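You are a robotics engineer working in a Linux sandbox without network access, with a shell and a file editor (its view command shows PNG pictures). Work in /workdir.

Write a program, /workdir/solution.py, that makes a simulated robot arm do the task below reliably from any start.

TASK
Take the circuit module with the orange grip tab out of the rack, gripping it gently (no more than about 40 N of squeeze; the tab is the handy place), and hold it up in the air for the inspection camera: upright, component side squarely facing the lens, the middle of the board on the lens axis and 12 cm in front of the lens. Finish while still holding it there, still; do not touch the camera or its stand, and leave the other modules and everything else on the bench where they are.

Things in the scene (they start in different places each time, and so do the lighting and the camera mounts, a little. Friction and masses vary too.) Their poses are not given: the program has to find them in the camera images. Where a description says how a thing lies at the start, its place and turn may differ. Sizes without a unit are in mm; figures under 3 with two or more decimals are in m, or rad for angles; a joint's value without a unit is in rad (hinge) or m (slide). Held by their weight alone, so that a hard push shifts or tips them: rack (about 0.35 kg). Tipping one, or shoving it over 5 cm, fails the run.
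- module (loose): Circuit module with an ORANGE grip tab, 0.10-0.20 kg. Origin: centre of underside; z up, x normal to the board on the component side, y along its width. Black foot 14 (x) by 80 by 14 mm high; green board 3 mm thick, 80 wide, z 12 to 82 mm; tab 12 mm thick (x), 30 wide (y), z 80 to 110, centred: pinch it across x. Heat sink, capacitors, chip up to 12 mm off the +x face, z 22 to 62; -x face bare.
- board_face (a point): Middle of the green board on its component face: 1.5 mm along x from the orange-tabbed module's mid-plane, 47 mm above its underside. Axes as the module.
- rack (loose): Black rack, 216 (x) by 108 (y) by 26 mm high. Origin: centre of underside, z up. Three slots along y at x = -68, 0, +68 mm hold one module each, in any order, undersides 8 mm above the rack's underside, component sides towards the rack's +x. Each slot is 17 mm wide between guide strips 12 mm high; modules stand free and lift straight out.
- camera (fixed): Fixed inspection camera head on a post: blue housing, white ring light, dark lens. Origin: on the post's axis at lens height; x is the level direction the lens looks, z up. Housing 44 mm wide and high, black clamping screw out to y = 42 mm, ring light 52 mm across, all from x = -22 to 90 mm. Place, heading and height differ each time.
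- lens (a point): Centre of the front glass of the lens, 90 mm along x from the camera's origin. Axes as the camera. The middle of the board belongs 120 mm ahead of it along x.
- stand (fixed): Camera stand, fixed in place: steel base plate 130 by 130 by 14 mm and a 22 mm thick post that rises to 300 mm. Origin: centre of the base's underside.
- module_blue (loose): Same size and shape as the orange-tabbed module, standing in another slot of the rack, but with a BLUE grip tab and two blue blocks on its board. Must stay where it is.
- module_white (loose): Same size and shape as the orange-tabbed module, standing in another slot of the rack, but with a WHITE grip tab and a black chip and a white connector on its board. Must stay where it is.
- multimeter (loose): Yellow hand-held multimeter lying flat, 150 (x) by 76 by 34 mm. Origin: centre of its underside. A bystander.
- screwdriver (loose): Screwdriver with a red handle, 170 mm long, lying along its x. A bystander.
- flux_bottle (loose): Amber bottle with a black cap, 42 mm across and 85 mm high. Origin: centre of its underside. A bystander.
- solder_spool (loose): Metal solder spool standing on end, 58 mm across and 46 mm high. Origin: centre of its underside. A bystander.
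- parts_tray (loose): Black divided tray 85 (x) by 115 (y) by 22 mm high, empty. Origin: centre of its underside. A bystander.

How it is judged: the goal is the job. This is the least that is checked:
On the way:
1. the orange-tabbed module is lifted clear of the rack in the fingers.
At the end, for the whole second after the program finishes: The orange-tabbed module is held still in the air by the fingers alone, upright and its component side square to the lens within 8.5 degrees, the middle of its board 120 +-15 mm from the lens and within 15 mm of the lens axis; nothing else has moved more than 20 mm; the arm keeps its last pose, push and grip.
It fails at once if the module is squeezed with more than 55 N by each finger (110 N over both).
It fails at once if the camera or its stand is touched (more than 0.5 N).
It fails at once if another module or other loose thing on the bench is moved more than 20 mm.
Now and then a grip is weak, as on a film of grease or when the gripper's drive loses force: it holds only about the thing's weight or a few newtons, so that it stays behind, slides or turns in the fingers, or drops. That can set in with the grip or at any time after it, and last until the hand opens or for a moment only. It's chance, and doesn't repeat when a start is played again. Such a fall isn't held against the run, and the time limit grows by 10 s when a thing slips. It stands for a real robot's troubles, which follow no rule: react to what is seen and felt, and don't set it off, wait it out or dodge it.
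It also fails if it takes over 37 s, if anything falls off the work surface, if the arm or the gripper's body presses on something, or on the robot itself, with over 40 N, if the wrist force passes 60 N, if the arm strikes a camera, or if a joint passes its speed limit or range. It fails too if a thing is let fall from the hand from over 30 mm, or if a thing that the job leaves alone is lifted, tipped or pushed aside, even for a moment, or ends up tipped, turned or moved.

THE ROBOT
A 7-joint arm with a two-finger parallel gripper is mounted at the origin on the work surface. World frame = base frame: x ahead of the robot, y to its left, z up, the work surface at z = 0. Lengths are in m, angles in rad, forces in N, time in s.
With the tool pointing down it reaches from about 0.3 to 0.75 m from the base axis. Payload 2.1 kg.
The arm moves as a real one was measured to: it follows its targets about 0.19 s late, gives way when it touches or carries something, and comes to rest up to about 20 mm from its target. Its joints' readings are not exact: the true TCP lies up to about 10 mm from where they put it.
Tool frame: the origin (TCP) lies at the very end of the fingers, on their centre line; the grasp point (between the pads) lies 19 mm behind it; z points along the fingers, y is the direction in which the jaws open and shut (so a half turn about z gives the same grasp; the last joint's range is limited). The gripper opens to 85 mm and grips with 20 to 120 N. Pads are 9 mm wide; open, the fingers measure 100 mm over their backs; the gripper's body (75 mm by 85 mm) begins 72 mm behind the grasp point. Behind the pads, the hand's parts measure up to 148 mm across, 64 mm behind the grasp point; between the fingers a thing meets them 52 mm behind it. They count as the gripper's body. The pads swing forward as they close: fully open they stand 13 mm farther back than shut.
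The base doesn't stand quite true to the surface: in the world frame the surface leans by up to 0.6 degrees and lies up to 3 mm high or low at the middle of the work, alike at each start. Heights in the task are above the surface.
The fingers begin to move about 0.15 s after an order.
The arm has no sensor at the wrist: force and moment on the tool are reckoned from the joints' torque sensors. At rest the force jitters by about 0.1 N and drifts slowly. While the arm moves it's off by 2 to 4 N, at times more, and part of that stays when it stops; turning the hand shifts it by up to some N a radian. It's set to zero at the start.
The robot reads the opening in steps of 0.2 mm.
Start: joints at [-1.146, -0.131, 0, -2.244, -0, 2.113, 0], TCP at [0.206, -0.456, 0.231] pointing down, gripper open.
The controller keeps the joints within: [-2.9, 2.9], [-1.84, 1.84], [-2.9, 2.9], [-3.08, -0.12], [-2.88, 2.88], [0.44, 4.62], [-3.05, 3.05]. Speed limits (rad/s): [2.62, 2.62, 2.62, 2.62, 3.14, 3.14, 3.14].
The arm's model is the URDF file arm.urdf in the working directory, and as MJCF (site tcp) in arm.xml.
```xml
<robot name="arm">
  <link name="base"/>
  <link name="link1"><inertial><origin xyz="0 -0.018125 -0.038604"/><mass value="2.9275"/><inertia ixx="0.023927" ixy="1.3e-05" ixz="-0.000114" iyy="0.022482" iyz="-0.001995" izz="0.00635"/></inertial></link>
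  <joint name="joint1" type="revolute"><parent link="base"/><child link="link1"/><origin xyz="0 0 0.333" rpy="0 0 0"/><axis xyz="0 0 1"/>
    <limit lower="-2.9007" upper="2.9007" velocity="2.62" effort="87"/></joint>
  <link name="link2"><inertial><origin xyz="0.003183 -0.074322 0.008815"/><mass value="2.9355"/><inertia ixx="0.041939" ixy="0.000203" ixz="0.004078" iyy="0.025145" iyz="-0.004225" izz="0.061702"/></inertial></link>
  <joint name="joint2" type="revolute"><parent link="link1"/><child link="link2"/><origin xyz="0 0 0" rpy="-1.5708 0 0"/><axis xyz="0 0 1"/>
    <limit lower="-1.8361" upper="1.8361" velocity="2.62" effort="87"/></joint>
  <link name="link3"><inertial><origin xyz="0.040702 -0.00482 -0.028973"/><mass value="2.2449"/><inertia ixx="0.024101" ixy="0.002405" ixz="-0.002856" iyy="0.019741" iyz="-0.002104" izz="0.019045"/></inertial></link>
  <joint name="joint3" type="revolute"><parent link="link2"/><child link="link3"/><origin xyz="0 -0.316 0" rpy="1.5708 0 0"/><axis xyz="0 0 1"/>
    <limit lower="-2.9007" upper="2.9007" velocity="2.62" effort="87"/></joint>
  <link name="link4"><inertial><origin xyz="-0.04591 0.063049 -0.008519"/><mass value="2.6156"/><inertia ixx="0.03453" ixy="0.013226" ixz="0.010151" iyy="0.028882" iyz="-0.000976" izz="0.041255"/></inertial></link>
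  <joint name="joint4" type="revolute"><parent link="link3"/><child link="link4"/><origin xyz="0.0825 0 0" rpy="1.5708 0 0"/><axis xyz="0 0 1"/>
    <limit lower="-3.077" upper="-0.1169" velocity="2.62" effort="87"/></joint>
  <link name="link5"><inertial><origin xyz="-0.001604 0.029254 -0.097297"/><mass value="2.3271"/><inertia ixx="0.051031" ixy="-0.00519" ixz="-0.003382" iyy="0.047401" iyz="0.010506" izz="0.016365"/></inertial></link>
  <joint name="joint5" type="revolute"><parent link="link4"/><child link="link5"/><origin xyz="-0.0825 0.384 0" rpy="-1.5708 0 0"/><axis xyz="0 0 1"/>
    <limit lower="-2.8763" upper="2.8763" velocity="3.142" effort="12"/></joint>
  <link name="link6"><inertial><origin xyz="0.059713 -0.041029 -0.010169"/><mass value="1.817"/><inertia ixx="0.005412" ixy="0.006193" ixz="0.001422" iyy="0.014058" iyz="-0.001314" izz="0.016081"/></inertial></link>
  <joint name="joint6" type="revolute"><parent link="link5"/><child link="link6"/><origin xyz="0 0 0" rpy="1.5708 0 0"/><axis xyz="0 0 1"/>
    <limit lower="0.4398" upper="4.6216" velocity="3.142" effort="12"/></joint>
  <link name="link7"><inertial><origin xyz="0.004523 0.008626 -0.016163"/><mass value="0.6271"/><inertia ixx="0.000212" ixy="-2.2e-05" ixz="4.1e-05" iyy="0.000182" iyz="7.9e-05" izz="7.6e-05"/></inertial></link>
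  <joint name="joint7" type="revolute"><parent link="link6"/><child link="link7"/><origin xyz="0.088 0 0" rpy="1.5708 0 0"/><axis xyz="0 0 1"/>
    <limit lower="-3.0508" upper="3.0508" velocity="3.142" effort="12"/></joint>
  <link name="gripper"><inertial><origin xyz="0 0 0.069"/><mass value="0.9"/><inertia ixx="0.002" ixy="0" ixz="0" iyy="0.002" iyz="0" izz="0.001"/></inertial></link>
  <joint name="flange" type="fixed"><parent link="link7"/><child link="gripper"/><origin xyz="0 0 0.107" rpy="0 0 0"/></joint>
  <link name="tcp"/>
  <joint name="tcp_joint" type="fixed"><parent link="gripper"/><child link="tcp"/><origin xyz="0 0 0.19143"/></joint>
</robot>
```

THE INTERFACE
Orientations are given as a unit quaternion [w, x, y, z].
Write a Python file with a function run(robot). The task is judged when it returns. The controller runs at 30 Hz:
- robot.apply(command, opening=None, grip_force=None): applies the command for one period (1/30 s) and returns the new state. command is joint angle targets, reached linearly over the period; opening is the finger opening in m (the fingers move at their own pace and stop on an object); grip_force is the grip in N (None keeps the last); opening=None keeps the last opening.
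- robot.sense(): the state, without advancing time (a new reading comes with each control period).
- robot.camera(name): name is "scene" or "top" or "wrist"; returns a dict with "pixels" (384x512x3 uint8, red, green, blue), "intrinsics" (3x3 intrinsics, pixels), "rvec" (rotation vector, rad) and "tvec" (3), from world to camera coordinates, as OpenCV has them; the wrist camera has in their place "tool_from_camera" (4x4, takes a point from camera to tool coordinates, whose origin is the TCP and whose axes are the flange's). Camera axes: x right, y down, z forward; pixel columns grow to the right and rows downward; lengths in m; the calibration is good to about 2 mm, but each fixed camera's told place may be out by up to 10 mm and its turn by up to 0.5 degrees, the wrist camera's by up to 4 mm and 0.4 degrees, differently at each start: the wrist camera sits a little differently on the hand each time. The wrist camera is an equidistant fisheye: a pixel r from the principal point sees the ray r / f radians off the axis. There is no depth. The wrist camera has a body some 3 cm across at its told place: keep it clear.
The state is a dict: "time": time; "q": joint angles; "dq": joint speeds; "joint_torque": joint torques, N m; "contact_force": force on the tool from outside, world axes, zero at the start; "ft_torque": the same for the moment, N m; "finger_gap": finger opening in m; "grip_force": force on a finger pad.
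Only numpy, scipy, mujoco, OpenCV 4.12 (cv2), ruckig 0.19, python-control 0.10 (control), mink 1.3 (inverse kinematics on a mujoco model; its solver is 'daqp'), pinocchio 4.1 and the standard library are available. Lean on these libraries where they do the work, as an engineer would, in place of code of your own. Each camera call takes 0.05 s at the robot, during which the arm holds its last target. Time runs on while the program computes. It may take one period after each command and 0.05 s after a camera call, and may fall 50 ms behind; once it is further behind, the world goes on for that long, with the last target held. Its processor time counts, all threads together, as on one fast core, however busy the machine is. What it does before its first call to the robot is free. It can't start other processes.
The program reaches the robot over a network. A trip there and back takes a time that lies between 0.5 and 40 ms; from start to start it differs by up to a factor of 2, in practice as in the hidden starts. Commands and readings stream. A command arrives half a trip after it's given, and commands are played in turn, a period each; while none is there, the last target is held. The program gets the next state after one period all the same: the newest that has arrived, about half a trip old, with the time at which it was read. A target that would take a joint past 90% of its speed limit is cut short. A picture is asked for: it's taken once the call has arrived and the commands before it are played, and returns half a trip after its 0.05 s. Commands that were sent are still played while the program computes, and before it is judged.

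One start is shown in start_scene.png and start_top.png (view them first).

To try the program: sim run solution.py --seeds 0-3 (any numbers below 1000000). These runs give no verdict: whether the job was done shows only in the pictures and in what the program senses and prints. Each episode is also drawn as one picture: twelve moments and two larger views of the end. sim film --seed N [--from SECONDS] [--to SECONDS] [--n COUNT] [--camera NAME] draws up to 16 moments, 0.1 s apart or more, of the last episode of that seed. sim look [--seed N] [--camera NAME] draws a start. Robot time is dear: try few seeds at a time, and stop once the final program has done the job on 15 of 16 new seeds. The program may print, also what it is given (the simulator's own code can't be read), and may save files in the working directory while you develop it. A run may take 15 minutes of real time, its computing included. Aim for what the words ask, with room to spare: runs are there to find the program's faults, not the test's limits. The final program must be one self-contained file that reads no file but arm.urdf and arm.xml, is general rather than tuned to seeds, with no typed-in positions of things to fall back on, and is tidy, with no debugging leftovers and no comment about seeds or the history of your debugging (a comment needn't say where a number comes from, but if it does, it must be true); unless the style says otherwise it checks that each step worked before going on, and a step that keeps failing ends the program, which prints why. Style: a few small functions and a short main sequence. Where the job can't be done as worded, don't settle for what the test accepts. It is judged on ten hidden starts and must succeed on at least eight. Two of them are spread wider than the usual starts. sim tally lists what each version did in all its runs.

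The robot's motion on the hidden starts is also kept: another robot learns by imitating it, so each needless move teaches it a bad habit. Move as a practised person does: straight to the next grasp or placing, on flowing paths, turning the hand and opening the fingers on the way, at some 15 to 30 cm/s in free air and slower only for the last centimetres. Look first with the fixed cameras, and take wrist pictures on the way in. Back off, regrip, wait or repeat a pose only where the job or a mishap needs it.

View /workdir/start_scene.png

View /workdir/start_top.png

```bash
cd /workdir; ls -la; cat arm.xml; sim --help; sim run --help; sim look --help; sim film --help; nproc; python -V
```

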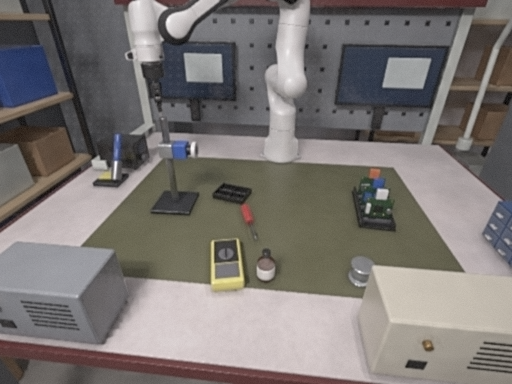

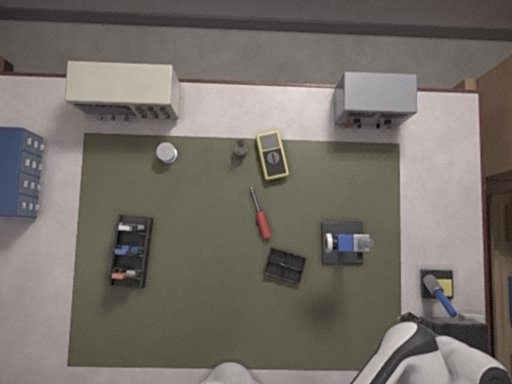

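```text
total 544
drwxr-xr-x  3 agent agent   4096 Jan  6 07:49 .
drwxr-xr-x 23 root  root    4096 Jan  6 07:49 ..
-rw-r--r--  1 agent agent   3549 Jan  1  1970 arm.urdf
-rw-r--r--  1 agent agent   2520 Jan  1  1970 arm.xml
drwxr-xr-x  2 agent agent   4096 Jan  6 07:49 pics
-rw-r--r--  1 agent agent 273698 Jan  1  1970 start_scene.png
-rw-r--r--  1 agent agent 258171 Jan  1  1970 start_top.png
<mujoco model="arm">
  <compiler angle="radian" eulerseq="XYZ"/>
  <worldbody>
    <body name="link1" pos="0 0 0.333" euler="0 0 0">
      <joint name="joint1" axis="0 0 1" range="-2.9007 2.9007" armature="0.159"/>
      <inertial pos="0 -0.018125 -0.038604" mass="2.9275" fullinertia="0.023927 0.022482 0.00635 1.3e-05 -0.000114 -0.001995"/>
      <body name="link2" pos="0 0 0" euler="-1.5708 0 0">
        <joint name="joint2" axis="0 0 1" range="-1.8361 1.8361" armature="0.119"/>
        <inertial pos="0.003183 -0.074322 0.008815" mass="2.9355" fullinertia="0.041939 0.025145 0.061702 0.000203 0.004078 -0.004225"/>
        <body name="link3" pos="0 -0.316 0" euler="1.5708 0 0">
          <joint name="joint3" axis="0 0 1" range="-2.9007 2.9007" armature="0.101"/>
          <inertial pos="0.040702 -0.00482 -0.028973" mass="2.2449" fullinertia="0.024101 0.019741 0.019045 0.002405 -0.002856 -0.002104"/>
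          <body name="link4" pos="0.0825 0 0" euler="1.5708 0 0">
            <joint name="joint4" axis="0 0 1" range="-3.077 -0.1169" armature="0.0946"/>
            <inertial pos="-0.04591 0.063049 -0.008519" mass="2.6156" fullinertia="0.03453 0.028882 0.041255 0.013226 0.010151 -0.000976"/>
            <body name="link5" pos="-0.0825 0.384 0" euler="-1.5708 0 0">
              <joint name="joint5" axis="0 0 1" range="-2.8763 2.8763" armature="0.0529"/>
              <inertial pos="-0.001604 0.029254 -0.097297" mass="2.3271" fullinertia="0.051031 0.047401 0.016365 -0.00519 -0.003382 0.010506"/>
              <body name="link6" pos="0 0 0" euler="1.5708 0 0">
                <joint name="joint6" axis="0 0 1" range="0.4398 4.6216" armature="0.0323"/>
                <inertial pos="0.059713 -0.041029 -0.010169" mass="1.817" fullinertia="0.005412 0.014058 0.016081 0.006193 0.001422 -0.001314"/>
                <body name="link7" pos="0.088 0 0" euler="1.5708 0 0">
                  <joint name="joint7" axis="0 0 1" range="-3.0508 3.0508" armature="0.027"/>
                  <inertial pos="0.004523 0.008626 -0.016163" mass="0.6271" fullinertia="0.000212 0.000182 7.6e-05 -2.2e-05 4.1e-05 7.9e-05"/>
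                  <body name="gripper" pos="0 0 0.107" euler="0 0 0">
                    <inertial pos="0 0 0.069" mass="0.9" diaginertia="0.002 0.002 0.001"/>
                    <site name="tcp" pos="0 0 0.19143"/>
                  </body>
                </body>
              </body>
            </body>
          </body>
        </body>
      </body>
    </body>
  </worldbody>
</mujoco>usage: sim [-h] {run,look,film,tally} ...

positional arguments:
  {run,look,film,tally}

options:
  -h, --help            show this help message and exit
usage: sim run [-h] [--seeds SEEDS] [--film] program

positional arguments:
  program

options:
  -h, --help     show this help message and exit
  --seeds SEEDS
  --film
usage: sim look [-h] [--seed SEED] [--camera CAMERA]

options:
  -h, --help       show this help message and exit
  --seed SEED
  --camera CAMERA
usage: sim film [-h] [--seed SEED] [--from START] [--to STOP] [--n N]
                [--camera CAMERA]

options:
  -h, --help       show this help message and exit
  --seed SEED
  --from START
  --to STOP
  --n N
  --camera CAMERA
4
Python 3.13.15
```

```bash
cd /workdir; for s in 1 2 3; do sim look --seed $s; done; sim look --seed 1 --camera wrist; ls -la pics; sim tally
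```

```text
picture: /workdir/pics/look_1.png
picture: /workdir/pics/look_2.png
picture: /workdir/pics/look_3.png
picture: /workdir/pics/look_4.png
total 1068
drwxr-xr-x 2 agent agent   4096 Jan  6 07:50 .
drwxr-xr-x 3 agent agent   4096 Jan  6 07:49 ..
-rw-r--r-- 1 agent agent 277994 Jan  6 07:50 look_1.png
-rw-r--r-- 1 agent agent 276634 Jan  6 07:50 look_2.png
-rw-r--r-- 1 agent agent 275062 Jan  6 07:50 look_3.png
-rw-r--r-- 1 agent agent 247365 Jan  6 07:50 look_4.png
no runs yet
```

```bash
cd /workdir; mkdir -p data; cat > cap.py <<'E'
import pickle,os,numpy as np
def run(robot):
    d={n:robot.camera(n) for n in("scene","top","wrist")}
    d['s']=robot.sense()
    i=len(os.listdir('data'))
    pickle.dump(d,open(f'data/c{i}_{os.getpid()}.pkl','wb'))
    for n in ("scene","top","wrist"): print(n,{k:np.round(v,4).tolist() for k,v in d[n].items() if k!='pixels'})
    print(d['s'])
E
sim run cap.py --seeds 0-1; ls data pics
```

View /workdir/pics/look_4.png

View /workdir/pics/look_2.png

```text
seed 0: ran (1.46 s)
  peaks (forces smoothed over 0.04 s; joint_speed as a share of its limit): {'wrist_N': 0.05, 'joint_speed': 0.0}
  printed:
    scene {'intrinsics': [[290.0131, 0.0, 256.4144], [0.0, 290.0131, 187.8384], [0.0, 0.0, 1.0]], 'rvec': [1.5295, 1.7488, -0.9216], 'tvec': [0.1194, -0.1827, 1.3345]}
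    top {'intrinsics': [[405.1845, 0.0, 259.6786], [0.0, 405.1845, 197.2354], [0.0, 0.0, 1.0]], 'rvec': [2.1432, -2.1653, 0.1386], 'tvec': [-0.059, 0.5903, 1.227]}
    wrist {'intrinsics': [[322.0798, 0.0, 261.8661], [0.0, 322.0798, 188.1587], [0.0, 0.0, 1.0]], 'tool_from_camera': [[-0.0008, 0.9569, 0.2905, -0.0826], [-1.0, -0.0008, 0.0001, -0.0013], [0.0003, -0.2905, 0.9569, -0.1719], [0.0, 0.0, 0.0, 1.0]]}
    {'time': 0.1583, 'q': array([-1.14599999e+00, -1.27773853e-01,  3.34317760e-05, -2.24798065e+00,
           -6.45692788e-06,  2.11216667e+00, -3.46478810e-08]), 'dq': array([-7.17144107e-04, -2.29360921e-04, -7.26478638e-04,  1.27206880e-04,
           -8.56069981e-04,  7.37259913e-06,  5.76842491e-04]), 'joint_torque': array([ 2.04970221e-02, -2.71774602e+01, -9.68880346e-02,  2.40034053e+01,
            6.85241851e-01,  2.65446068e+00,  3.34185169e-02]), 'contact_force': array([-0.10684756, -0.04146087, -0.03060216]), 'ft_torque': array([-0.00134356,  0.00485926,  0.00127435]), 'grip_force': 0.0, 'finger_gap': 0.08544}
seed 1: ran (1.46 s)
  peaks (forces smoothed over 0.04 s; joint_speed as a share of its limit): {'wrist_N': 0.05, 'joint_speed': 0.0}
  printed:
    scene {'intrinsics': [[290.0131, 0.0, 256.4144], [0.0, 290.0131, 187.8384], [0.0, 0.0, 1.0]], 'rvec': [1.5411, 1.686, -0.922], 'tvec': [0.0866, -0.1806, 1.3231]}
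    top {'intrinsics': [[405.1845, 0.0, 259.6786], [0.0, 405.1845, 197.2354], [0.0, 0.0, 1.0]], 'rvec': [2.1239, -2.1679, 0.1405], 'tvec': [-0.033, 0.5822, 1.2426]}
    wrist {'intrinsics': [[322.0798, 0.0, 261.8661], [0.0, 322.0798, 188.1587], [0.0, 0.0, 1.0]], 'tool_from_camera': [[-0.0008, 0.9569, 0.2905, -0.0826], [-1.0, -0.0008, 0.0001, -0.0013], [0.0003, -0.2905, 0.9569, -0.1719], [0.0, 0.0, 0.0, 1.0]]}
    {'time': 0.1583, 'q': array([-1.14600758e+00, -1.27784325e-01,  2.45136571e-05, -2.24798100e+00,
           -3.82790626e-06,  2.11217600e+00, -4.98557379e-06]), 'dq': array([ 3.19508935e-04,  3.33827027e-04, -2.78864706e-04,  4.33172997e-04,
           -3.05874273e-04, -8.62857364e-05,  1.25472095e-04]), 'joint_torque': array([ 3.03159805e-02, -2.72030576e+01, -1.34892877e-01,  2.40616976e+01,
            6.82878671e-01,  2.67566839e+00,  3.95227919e-03]), 'contact_force': array([-0.04937741,  0.0806366 ,  0.00318759]), 'ft_torque': array([ 0.00685363, -0.0133101 ,  0.00657941]), 'grip_force': 0.0, 'finger_gap': 0.08544}
2 run
data:
c0_1163.pkl
c1_1162.pkl

pics:
look_1.png
look_2.png
look_3.png
look_4.png
```

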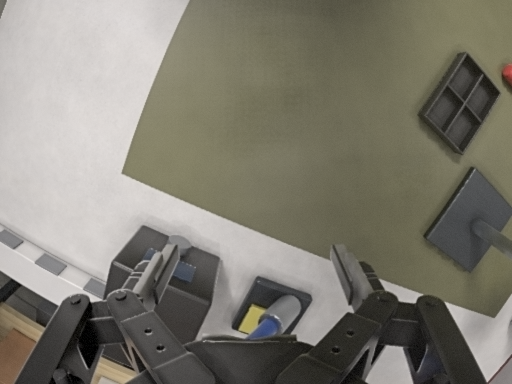

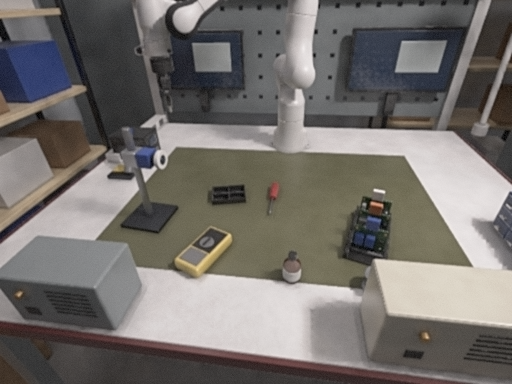

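```bash
cd /workdir; rm data/*; cat > cap.py <<'E'
import pickle,os,numpy as np
def run(robot):
    d={n:robot.camera(n) for n in("scene","top","wrist")}
    d['s']=robot.sense()
    k='%d'%abs(int(d['top']['tvec'][0]*1e7))
    pickle.dump(d,open(f'data/{k}.pkl','wb'))
    print(k)
E
sim run cap.py --seeds 0-15 > cap.log; python - <<'E'
import re,os,pickle,cv2,numpy as np
t=open('cap.log').read()
for s,k in re.findall(r'seed (\d+):.*?printed:\s+(\d+)',t,re.S): os.rename(f'data/{k}.pkl',f'data/s{s}.pkl')
D=[pickle.load(open(f'data/s{s}.pkl','rb')) for s in range(16)]
for n in('top','scene'):
    im=[d[n]['pixels'][:,:,::-1] for d in D]
    cv2.imwrite(f'pics/all_{n}.png',np.vstack([np.hstack(im[i:i+4]) for i in range(0,16,4)]))
for d in D[:4]:
  for n in('top','scene'):
    R=cv2.Rodrigues(np.array(d[n]['rvec']))[0];print(n,-R.T@d[n]['tvec'])
E
```

View /workdir/pics/all_top.png

View /workdir/pics/all_scene.png

```text
top [ 0.42661144 -0.0651043   1.29275241]
scene [1.21711902 0.02716456 0.58851653]
top [ 0.40418517 -0.05307445  1.31070487]
scene [1.22157959 0.00704326 0.54624509]
top [ 0.4191358  -0.03806082  1.32050502]
scene [1.23511828 0.03659785 0.57032054]
top [ 0.43170013 -0.05461015  1.32050408]
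scene [1.23564596 0.02205596 0.5718415 ]
```

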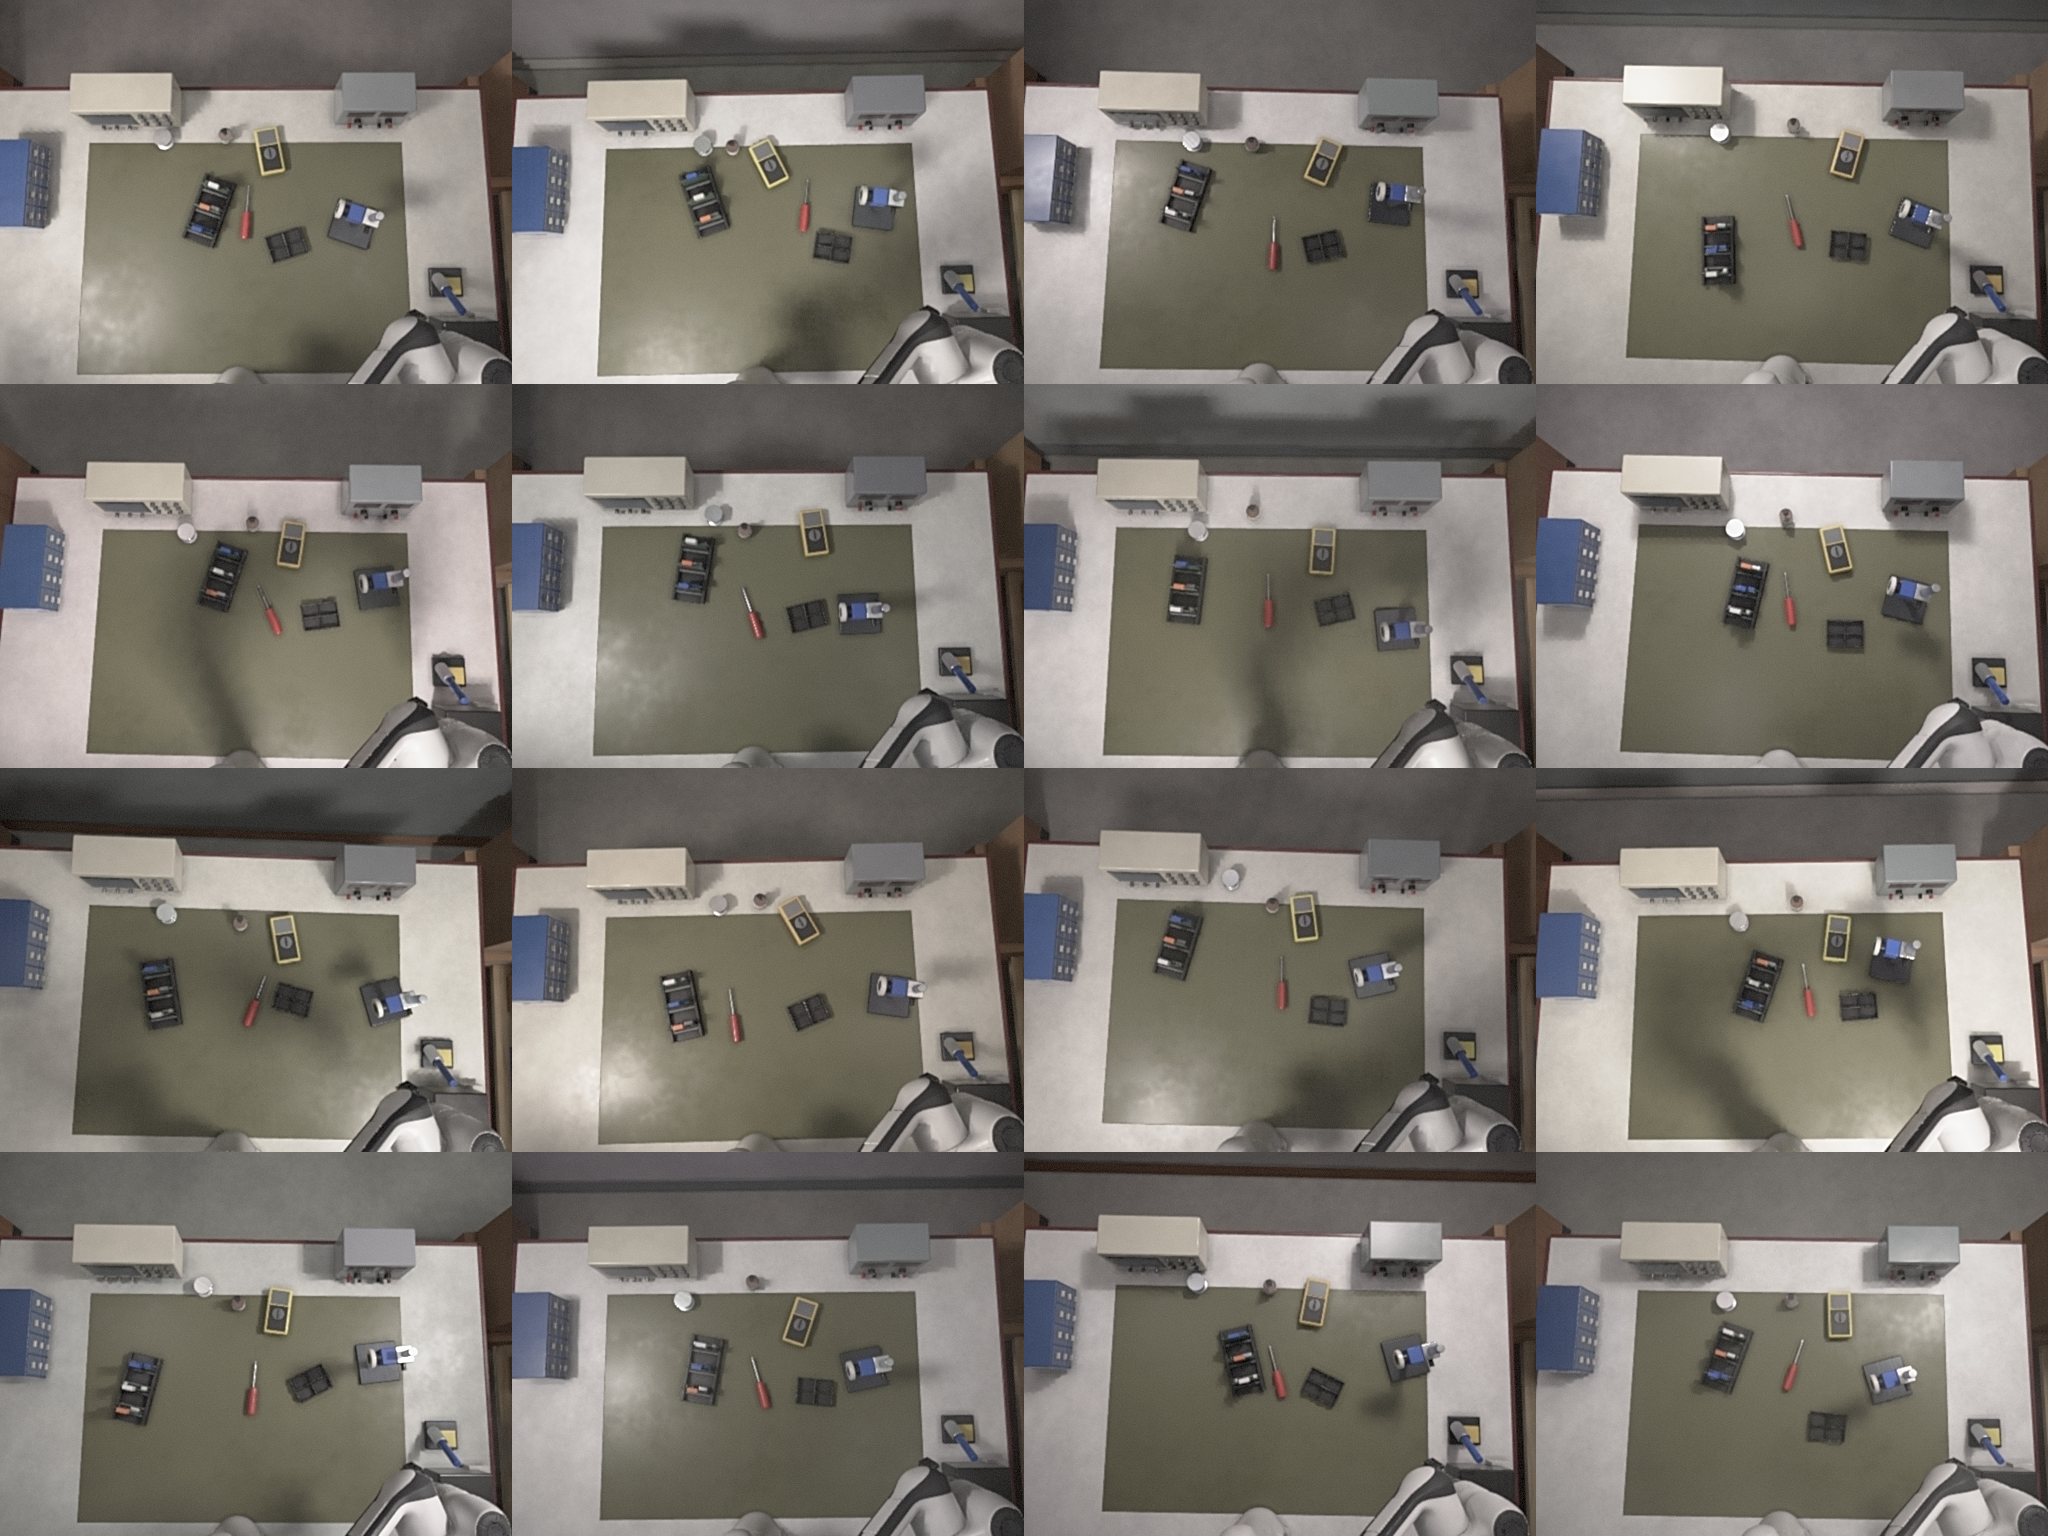

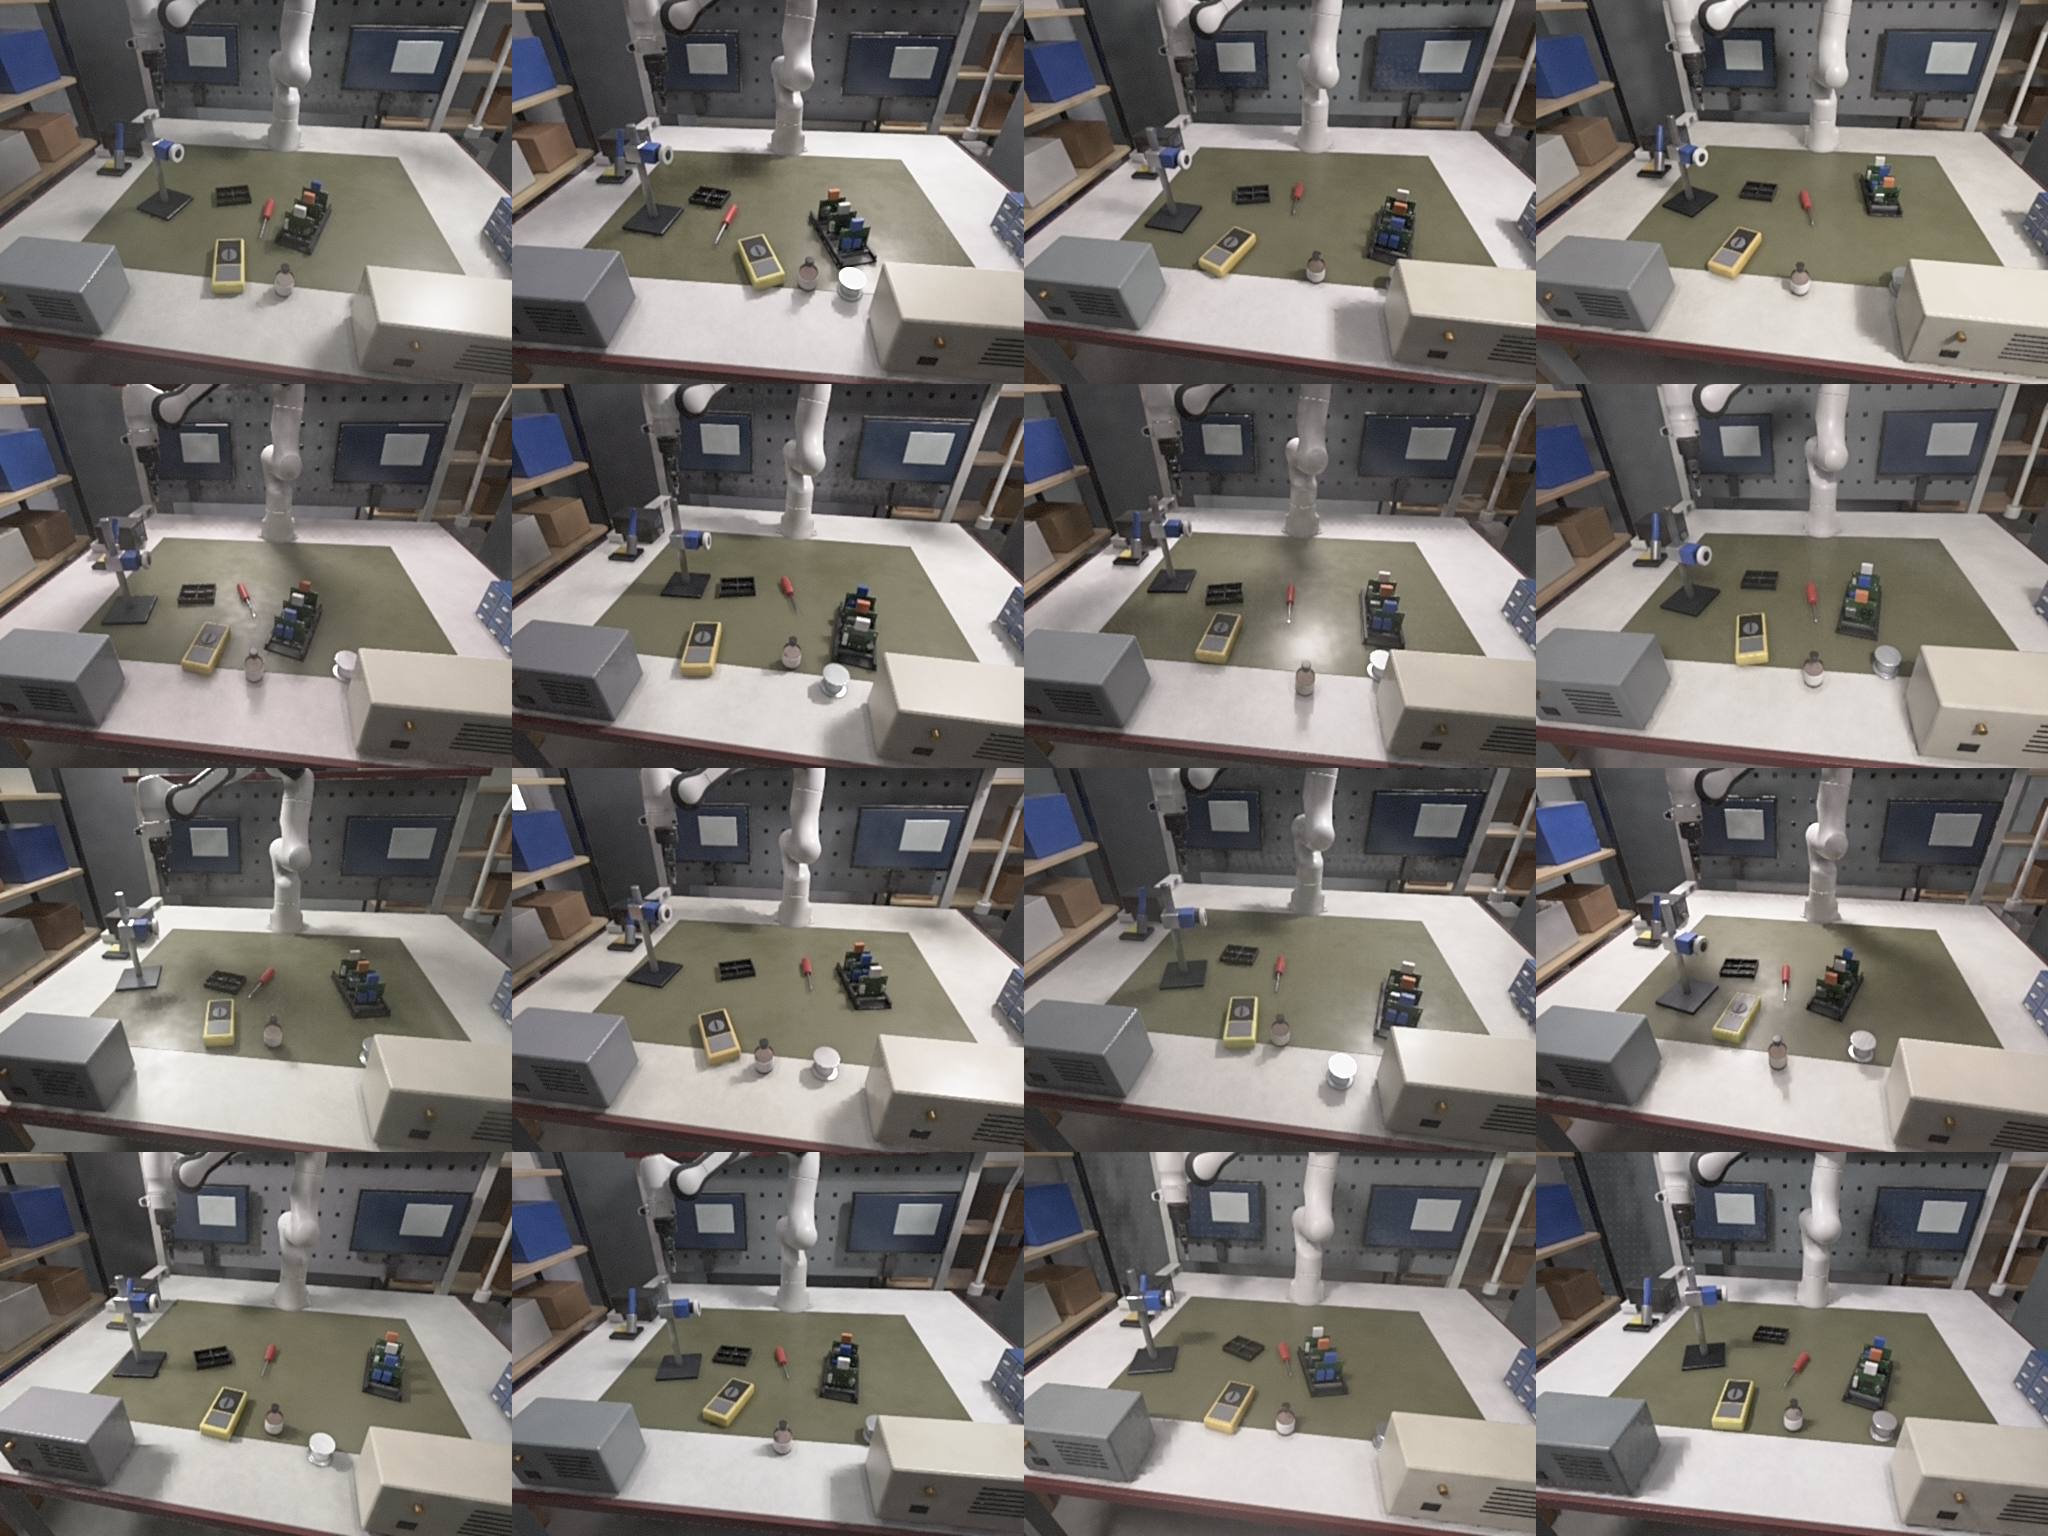

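```bash
cd /workdir; python - <<'E'
import pickle,cv2,numpy as np
D=[pickle.load(open(f'data/s{s}.pkl','rb')) for s in range(16)]
def z(d,n,u,v,r=48,k=5): return cv2.resize(d[n]['pixels'][v-r:v+r,u-r:u+r,::-1],None,fx=k,fy=k,interpolation=cv2.INTER_CUBIC)
r1=[z(D[0],'top',358,218),z(D[3],'top',385,218),z(D[6],'top',378,245),z(D[12],'top',385,208)]
r2=[z(D[0],'scene',165,172),z(D[3],'scene',150,168),z(D[6],'scene',145,160),z(D[12],'scene',135,172)]
r3=[z(D[0],'top',208,210),z(D[3],'top',185,250),z(D[2],'scene',370,225),z(D[4],'scene',298,232)]
cv2.imwrite('pics/z.png',np.vstack([np.hstack(r) for r in (r1,r2,r3)]))
cv2.imwrite('pics/all_wrist.png',np.vstack([np.hstack([d['wrist']['pixels'][:,:,::-1] for d in D[i:i+3]]) for i in (0,3)]))
for d in D[:6]: print(np.round(d['wrist']['tool_from_camera'][:3],4).ravel())
E
```

View /workdir/pics/z.png

View /workdir/pics/all_wrist.png

```text
[-8.000e-04  9.569e-01  2.905e-01 -8.260e-02 -1.000e+00 -8.000e-04
  1.000e-04 -1.300e-03  3.000e-04 -2.905e-01  9.569e-01 -1.719e-01]
[-8.000e-04  9.569e-01  2.905e-01 -8.260e-02 -1.000e+00 -8.000e-04
  1.000e-04 -1.300e-03  3.000e-04 -2.905e-01  9.569e-01 -1.719e-01]
[-8.000e-04  9.569e-01  2.905e-01 -8.260e-02 -1.000e+00 -8.000e-04
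  1.000e-04 -1.300e-03  3.000e-04 -2.905e-01  9.569e-01 -1.719e-01]
[-8.000e-04  9.569e-01  2.905e-01 -8.260e-02 -1.000e+00 -8.000e-04
  1.000e-04 -1.300e-03  3.000e-04 -2.905e-01  9.569e-01 -1.719e-01]
[-8.000e-04  9.569e-01  2.905e-01 -8.260e-02 -1.000e+00 -8.000e-04
  1.000e-04 -1.300e-03  3.000e-04 -2.905e-01  9.569e-01 -1.719e-01]
[-8.000e-04  9.569e-01  2.905e-01 -8.260e-02 -1.000e+00 -8.000e-04
  1.000e-04 -1.300e-03  3.000e-04 -2.905e-01  9.569e-01 -1.719e-01]
```

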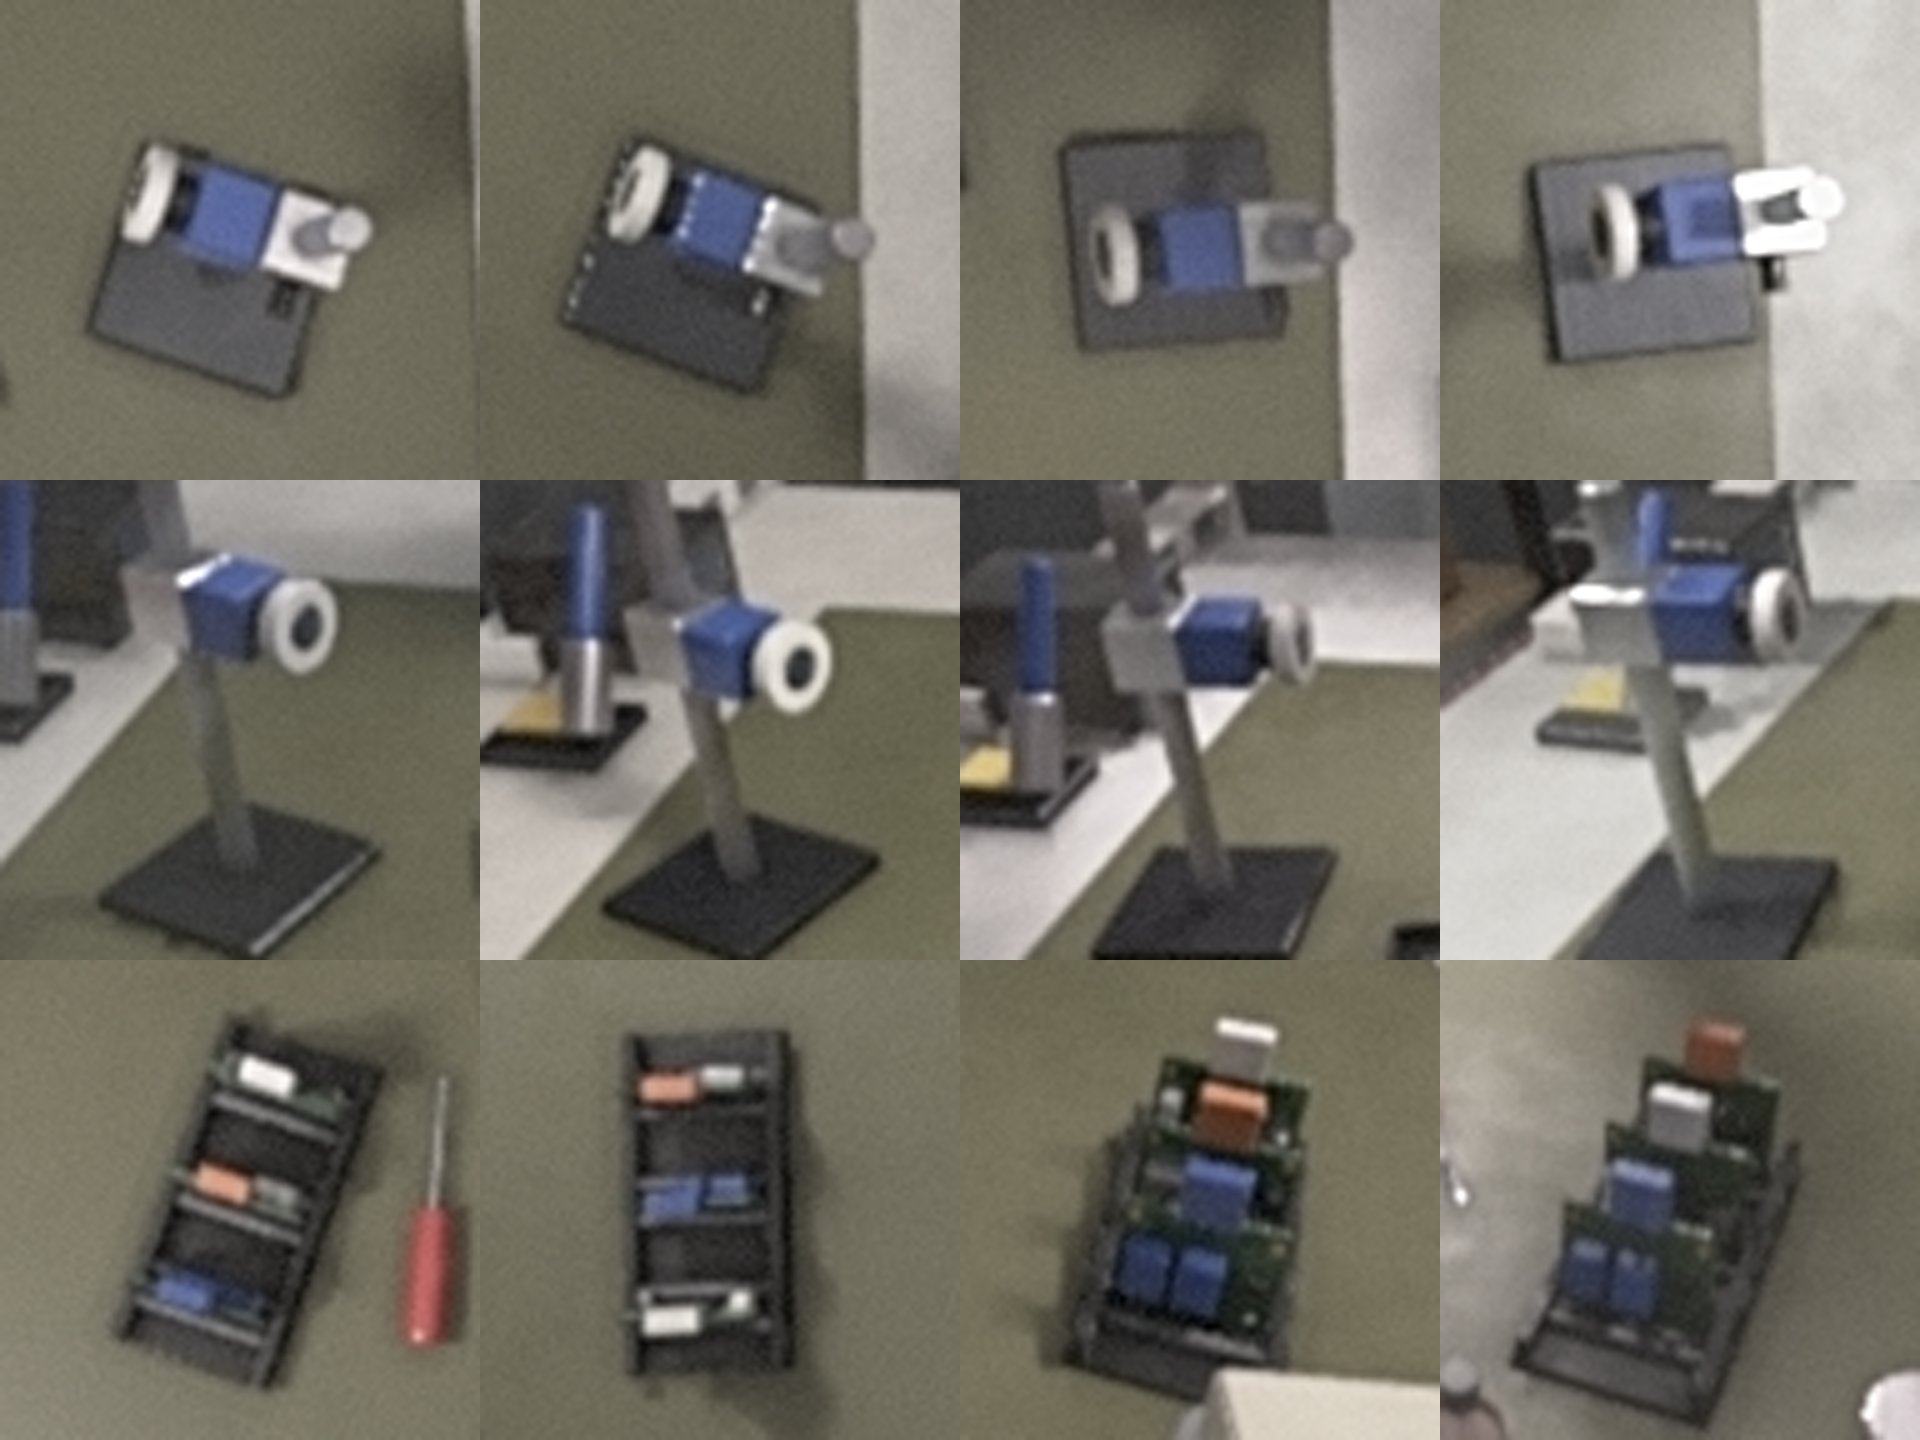

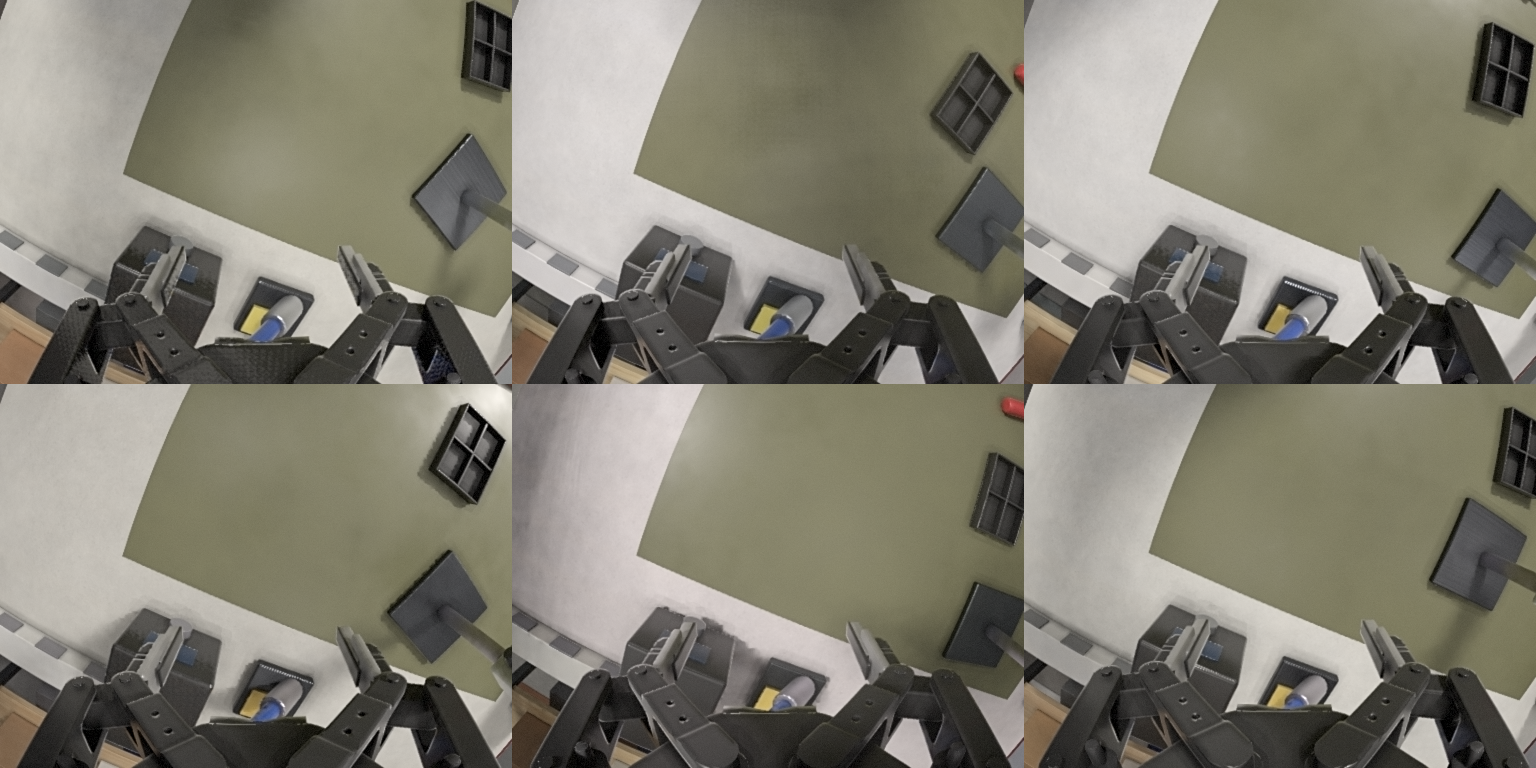

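```bash
cd /workdir; cat > col.py <<'E'
import pickle,cv2,numpy as np
D=[pickle.load(open(f'data/s{s}.pkl','rb')) for s in range(16)]
for s,d in enumerate(D):
  for n in('top','scene'):
    im=d[n]['pixels']; h=cv2.cvtColor(cv2.GaussianBlur(im,(3,3),0),cv2.COLOR_RGB2HSV)
    f=im.astype(float)
    m=((f[...,0]-f[...,1]>30)&(f[...,0]>90)).astype(np.uint8)
    k,l,st,c=cv2.connectedComponentsWithStats(m)
    print(s,n,[(int(c[i][0]),int(c[i][1]),int(st[i,4]),np.median(im[l==i],0).astype(int).tolist()) for i in range(1,k) if st[i,4]>12 and 100<c[i][0]<420 and 130<c[i][1]<300])
    m=((f[...,2]-np.maximum(f[...,0],f[...,1])>25)).astype(np.uint8)
    k,l,st,c=cv2.connectedComponentsWithStats(m)
    print('     B',[(int(c[i][0]),int(c[i][1]),int(st[i,4]),np.median(im[l==i],0).astype(int).tolist()) for i in range(1,k) if st[i,4]>25 and 100<c[i][0]<420 and 130<c[i][1]<300])
E
python col.py
```

```text
0 top [(204, 206, 53, [196, 153, 133]), (244, 224, 248, [153, 91, 84])]
     B [(355, 213, 270, [90, 103, 153]), (197, 227, 60, [92, 100, 136])]
0 scene [(308, 195, 74, [124, 85, 66]), (268, 207, 160, [150, 93, 85])]
     B [(119, 136, 100, [62, 71, 104]), (163, 145, 139, [84, 97, 142])]
1 top [(291, 217, 253, [155, 91, 83]), (192, 217, 60, [201, 150, 130])]
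     B [(179, 175, 55, [96, 109, 148]), (367, 196, 275, [101, 116, 169])]
1 scene [(321, 192, 88, [120, 75, 55]), (217, 213, 198, [158, 96, 86])]
     B [(107, 142, 142, [55, 64, 96]), (137, 149, 235, [67, 77, 114]), (344, 223, 92, [52, 62, 95]), (339, 242, 117, [49, 60, 91])]
2 top [(153, 189, 38, [190, 149, 134]), (247, 255, 172, [124, 76, 73])]
     B [(161, 168, 36, [100, 106, 137]), (372, 192, 221, [68, 79, 124])]
2 scene [(274, 189, 120, [136, 80, 75]), (376, 204, 57, [169, 129, 107])]
     B [(144, 154, 231, [64, 73, 111]), (373, 220, 84, [69, 79, 113]), (359, 237, 41, [46, 55, 84]), (369, 239, 62, [44, 54, 86])]
3 top [(259, 232, 223, [140, 84, 78]), (174, 227, 47, [194, 148, 130])]
     B [(384, 213, 215, [80, 92, 135]), (178, 248, 67, [90, 100, 132])]
3 scene [(352, 181, 100, [178, 122, 94]), (269, 198, 158, [150, 87, 81])]
     B [(123, 138, 132, [86, 96, 132]), (150, 151, 178, [71, 80, 115]), (347, 170, 61, [60, 78, 122])]
4 top [(211, 208, 31, [135, 98, 86]), (273, 237, 241, [143, 82, 76])]
     B [(225, 166, 30, [80, 91, 120]), (379, 196, 178, [71, 81, 118])]
4 scene [(242, 206, 130, [161, 110, 104]), (304, 200, 47, [100, 66, 51])]
     B [(114, 142, 44, [59, 65, 94]), (128, 171, 124, [89, 95, 125]), (290, 227, 29, [101, 106, 136])]
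5 top [(174, 178, 50, [169, 125, 111]), (242, 241, 195, [132, 81, 77])]
     B [(171, 200, 43, [95, 105, 139]), (346, 226, 224, [75, 88, 134])]
5 scene [(274, 200, 140, [150, 85, 83]), (351, 220, 106, [118, 77, 62])]
     B [(120, 139, 128, [60, 70, 102]), (179, 153, 195, [68, 78, 120]), (350, 204, 49, [38, 48, 84])]
6 top [(154, 202, 52, [185, 145, 122]), (244, 228, 188, [121, 70, 66])]
     B [(157, 179, 37, [91, 99, 131]), (377, 246, 208, [82, 90, 127])]
6 scene [(266, 208, 124, [126, 83, 78]), (362, 202, 50, [180, 142, 123])]
     B [(112, 141, 110, [55, 63, 97]), (148, 141, 131, [63, 72, 108]), (366, 220, 64, [76, 82, 117])]
7 top [(209, 181, 51, [189, 150, 133]), (253, 227, 258, [144, 82, 76])]
     B [(371, 204, 263, [83, 98, 152]), (207, 203, 83, [93, 100, 134])]
7 scene [(274, 208, 194, [143, 82, 76]), (325, 211, 141, [175, 119, 93])]
     B [(119, 142, 177, [78, 87, 127]), (152, 168, 290, [78, 90, 138]), (327, 196, 115, [66, 82, 132])]
8 top [(152, 223, 30, [147, 108, 90]), (250, 245, 192, [120, 68, 65])]
     B [(149, 200, 27, [75, 83, 113]), (393, 235, 230, [91, 106, 156])]
8 scene [(362, 194, 28, [133, 98, 79]), (266, 206, 116, [133, 76, 71])]
     B [(140, 154, 69, [158, 164, 197]), (372, 207, 28, [68, 76, 105])]
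9 top [(222, 259, 204, [141, 90, 82]), (165, 258, 60, [190, 147, 129])]
     B [(386, 218, 233, [85, 95, 136]), (162, 235, 36, [107, 113, 145])]
9 scene [(346, 176, 38, [174, 139, 114]), (294, 196, 119, [152, 87, 82])]
     B [(138, 140, 184, [65, 74, 110]), (118, 153, 26, [61, 68, 102]), (353, 189, 49, [40, 51, 85])]
10 top [(145, 171, 49, [176, 133, 115]), (257, 227, 203, [135, 82, 76])]
     B [(152, 150, 35, [93, 102, 133]), (350, 205, 231, [89, 101, 146])]
10 scene [(255, 195, 131, [150, 98, 90]), (384, 210, 57, [194, 152, 136])]
     B [(117, 132, 45, [58, 64, 91]), (162, 143, 129, [95, 107, 150]), (383, 228, 53, [142, 148, 179]), (377, 250, 36, [63, 71, 100])]
11 top [(225, 193, 44, [170, 126, 110]), (273, 234, 246, [156, 94, 86])]
     B [(355, 180, 276, [100, 121, 182]), (211, 235, 58, [77, 89, 125])]
11 scene [(249, 204, 141, [168, 107, 103]), (294, 208, 106, [113, 71, 54])]
     B [(120, 139, 105, [56, 64, 95]), (148, 172, 236, [96, 104, 143]), (311, 185, 45, [41, 54, 87])]
12 top [(252, 248, 213, [144, 89, 84]), (122, 258, 53, [167, 126, 107])]
     B [(387, 203, 234, [104, 112, 148]), (138, 212, 81, [81, 89, 120])]
12 scene [(391, 183, 86, [144, 95, 71]), (269, 199, 130, [146, 86, 82])]
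     B [(128, 133, 82, [91, 102, 141]), (137, 147, 209, [80, 90, 127]), (390, 207, 109, [57, 70, 111]), (381, 222, 138, [58, 70, 106])]
13 top [(250, 242, 205, [129, 77, 73]), (179, 237, 32, [176, 136, 122])]
     B [(354, 214, 223, [76, 89, 131]), (184, 214, 29, [101, 108, 142])]
13 scene [(334, 182, 30, [178, 138, 113]), (268, 202, 136, [148, 84, 81])]
     B [(119, 148, 153, [73, 85, 122]), (169, 154, 235, [53, 66, 106]), (333, 195, 71, [43, 58, 93])]
14 top [(214, 205, 45, [165, 128, 111]), (255, 231, 222, [137, 77, 73])]
     B [(210, 182, 40, [89, 97, 128]), (391, 202, 247, [89, 103, 152])]
14 scene [(298, 190, 104, [144, 97, 77]), (259, 198, 162, [151, 91, 84])]
     B [(125, 143, 421, [80, 93, 144]), (305, 205, 101, [72, 85, 126]), (300, 221, 137, [69, 82, 118])]
15 top [(184, 200, 45, [171, 131, 118]), (253, 224, 222, [138, 84, 78])]
     B [(180, 222, 80, [88, 96, 130]), (353, 226, 235, [105, 117, 166])]
15 scene [(339, 201, 123, [152, 95, 75]), (263, 208, 178, [148, 84, 80])]
     B [(110, 138, 196, [85, 98, 150]), (172, 141, 274, [70, 82, 131]), (342, 189, 93, [57, 73, 123])]
```

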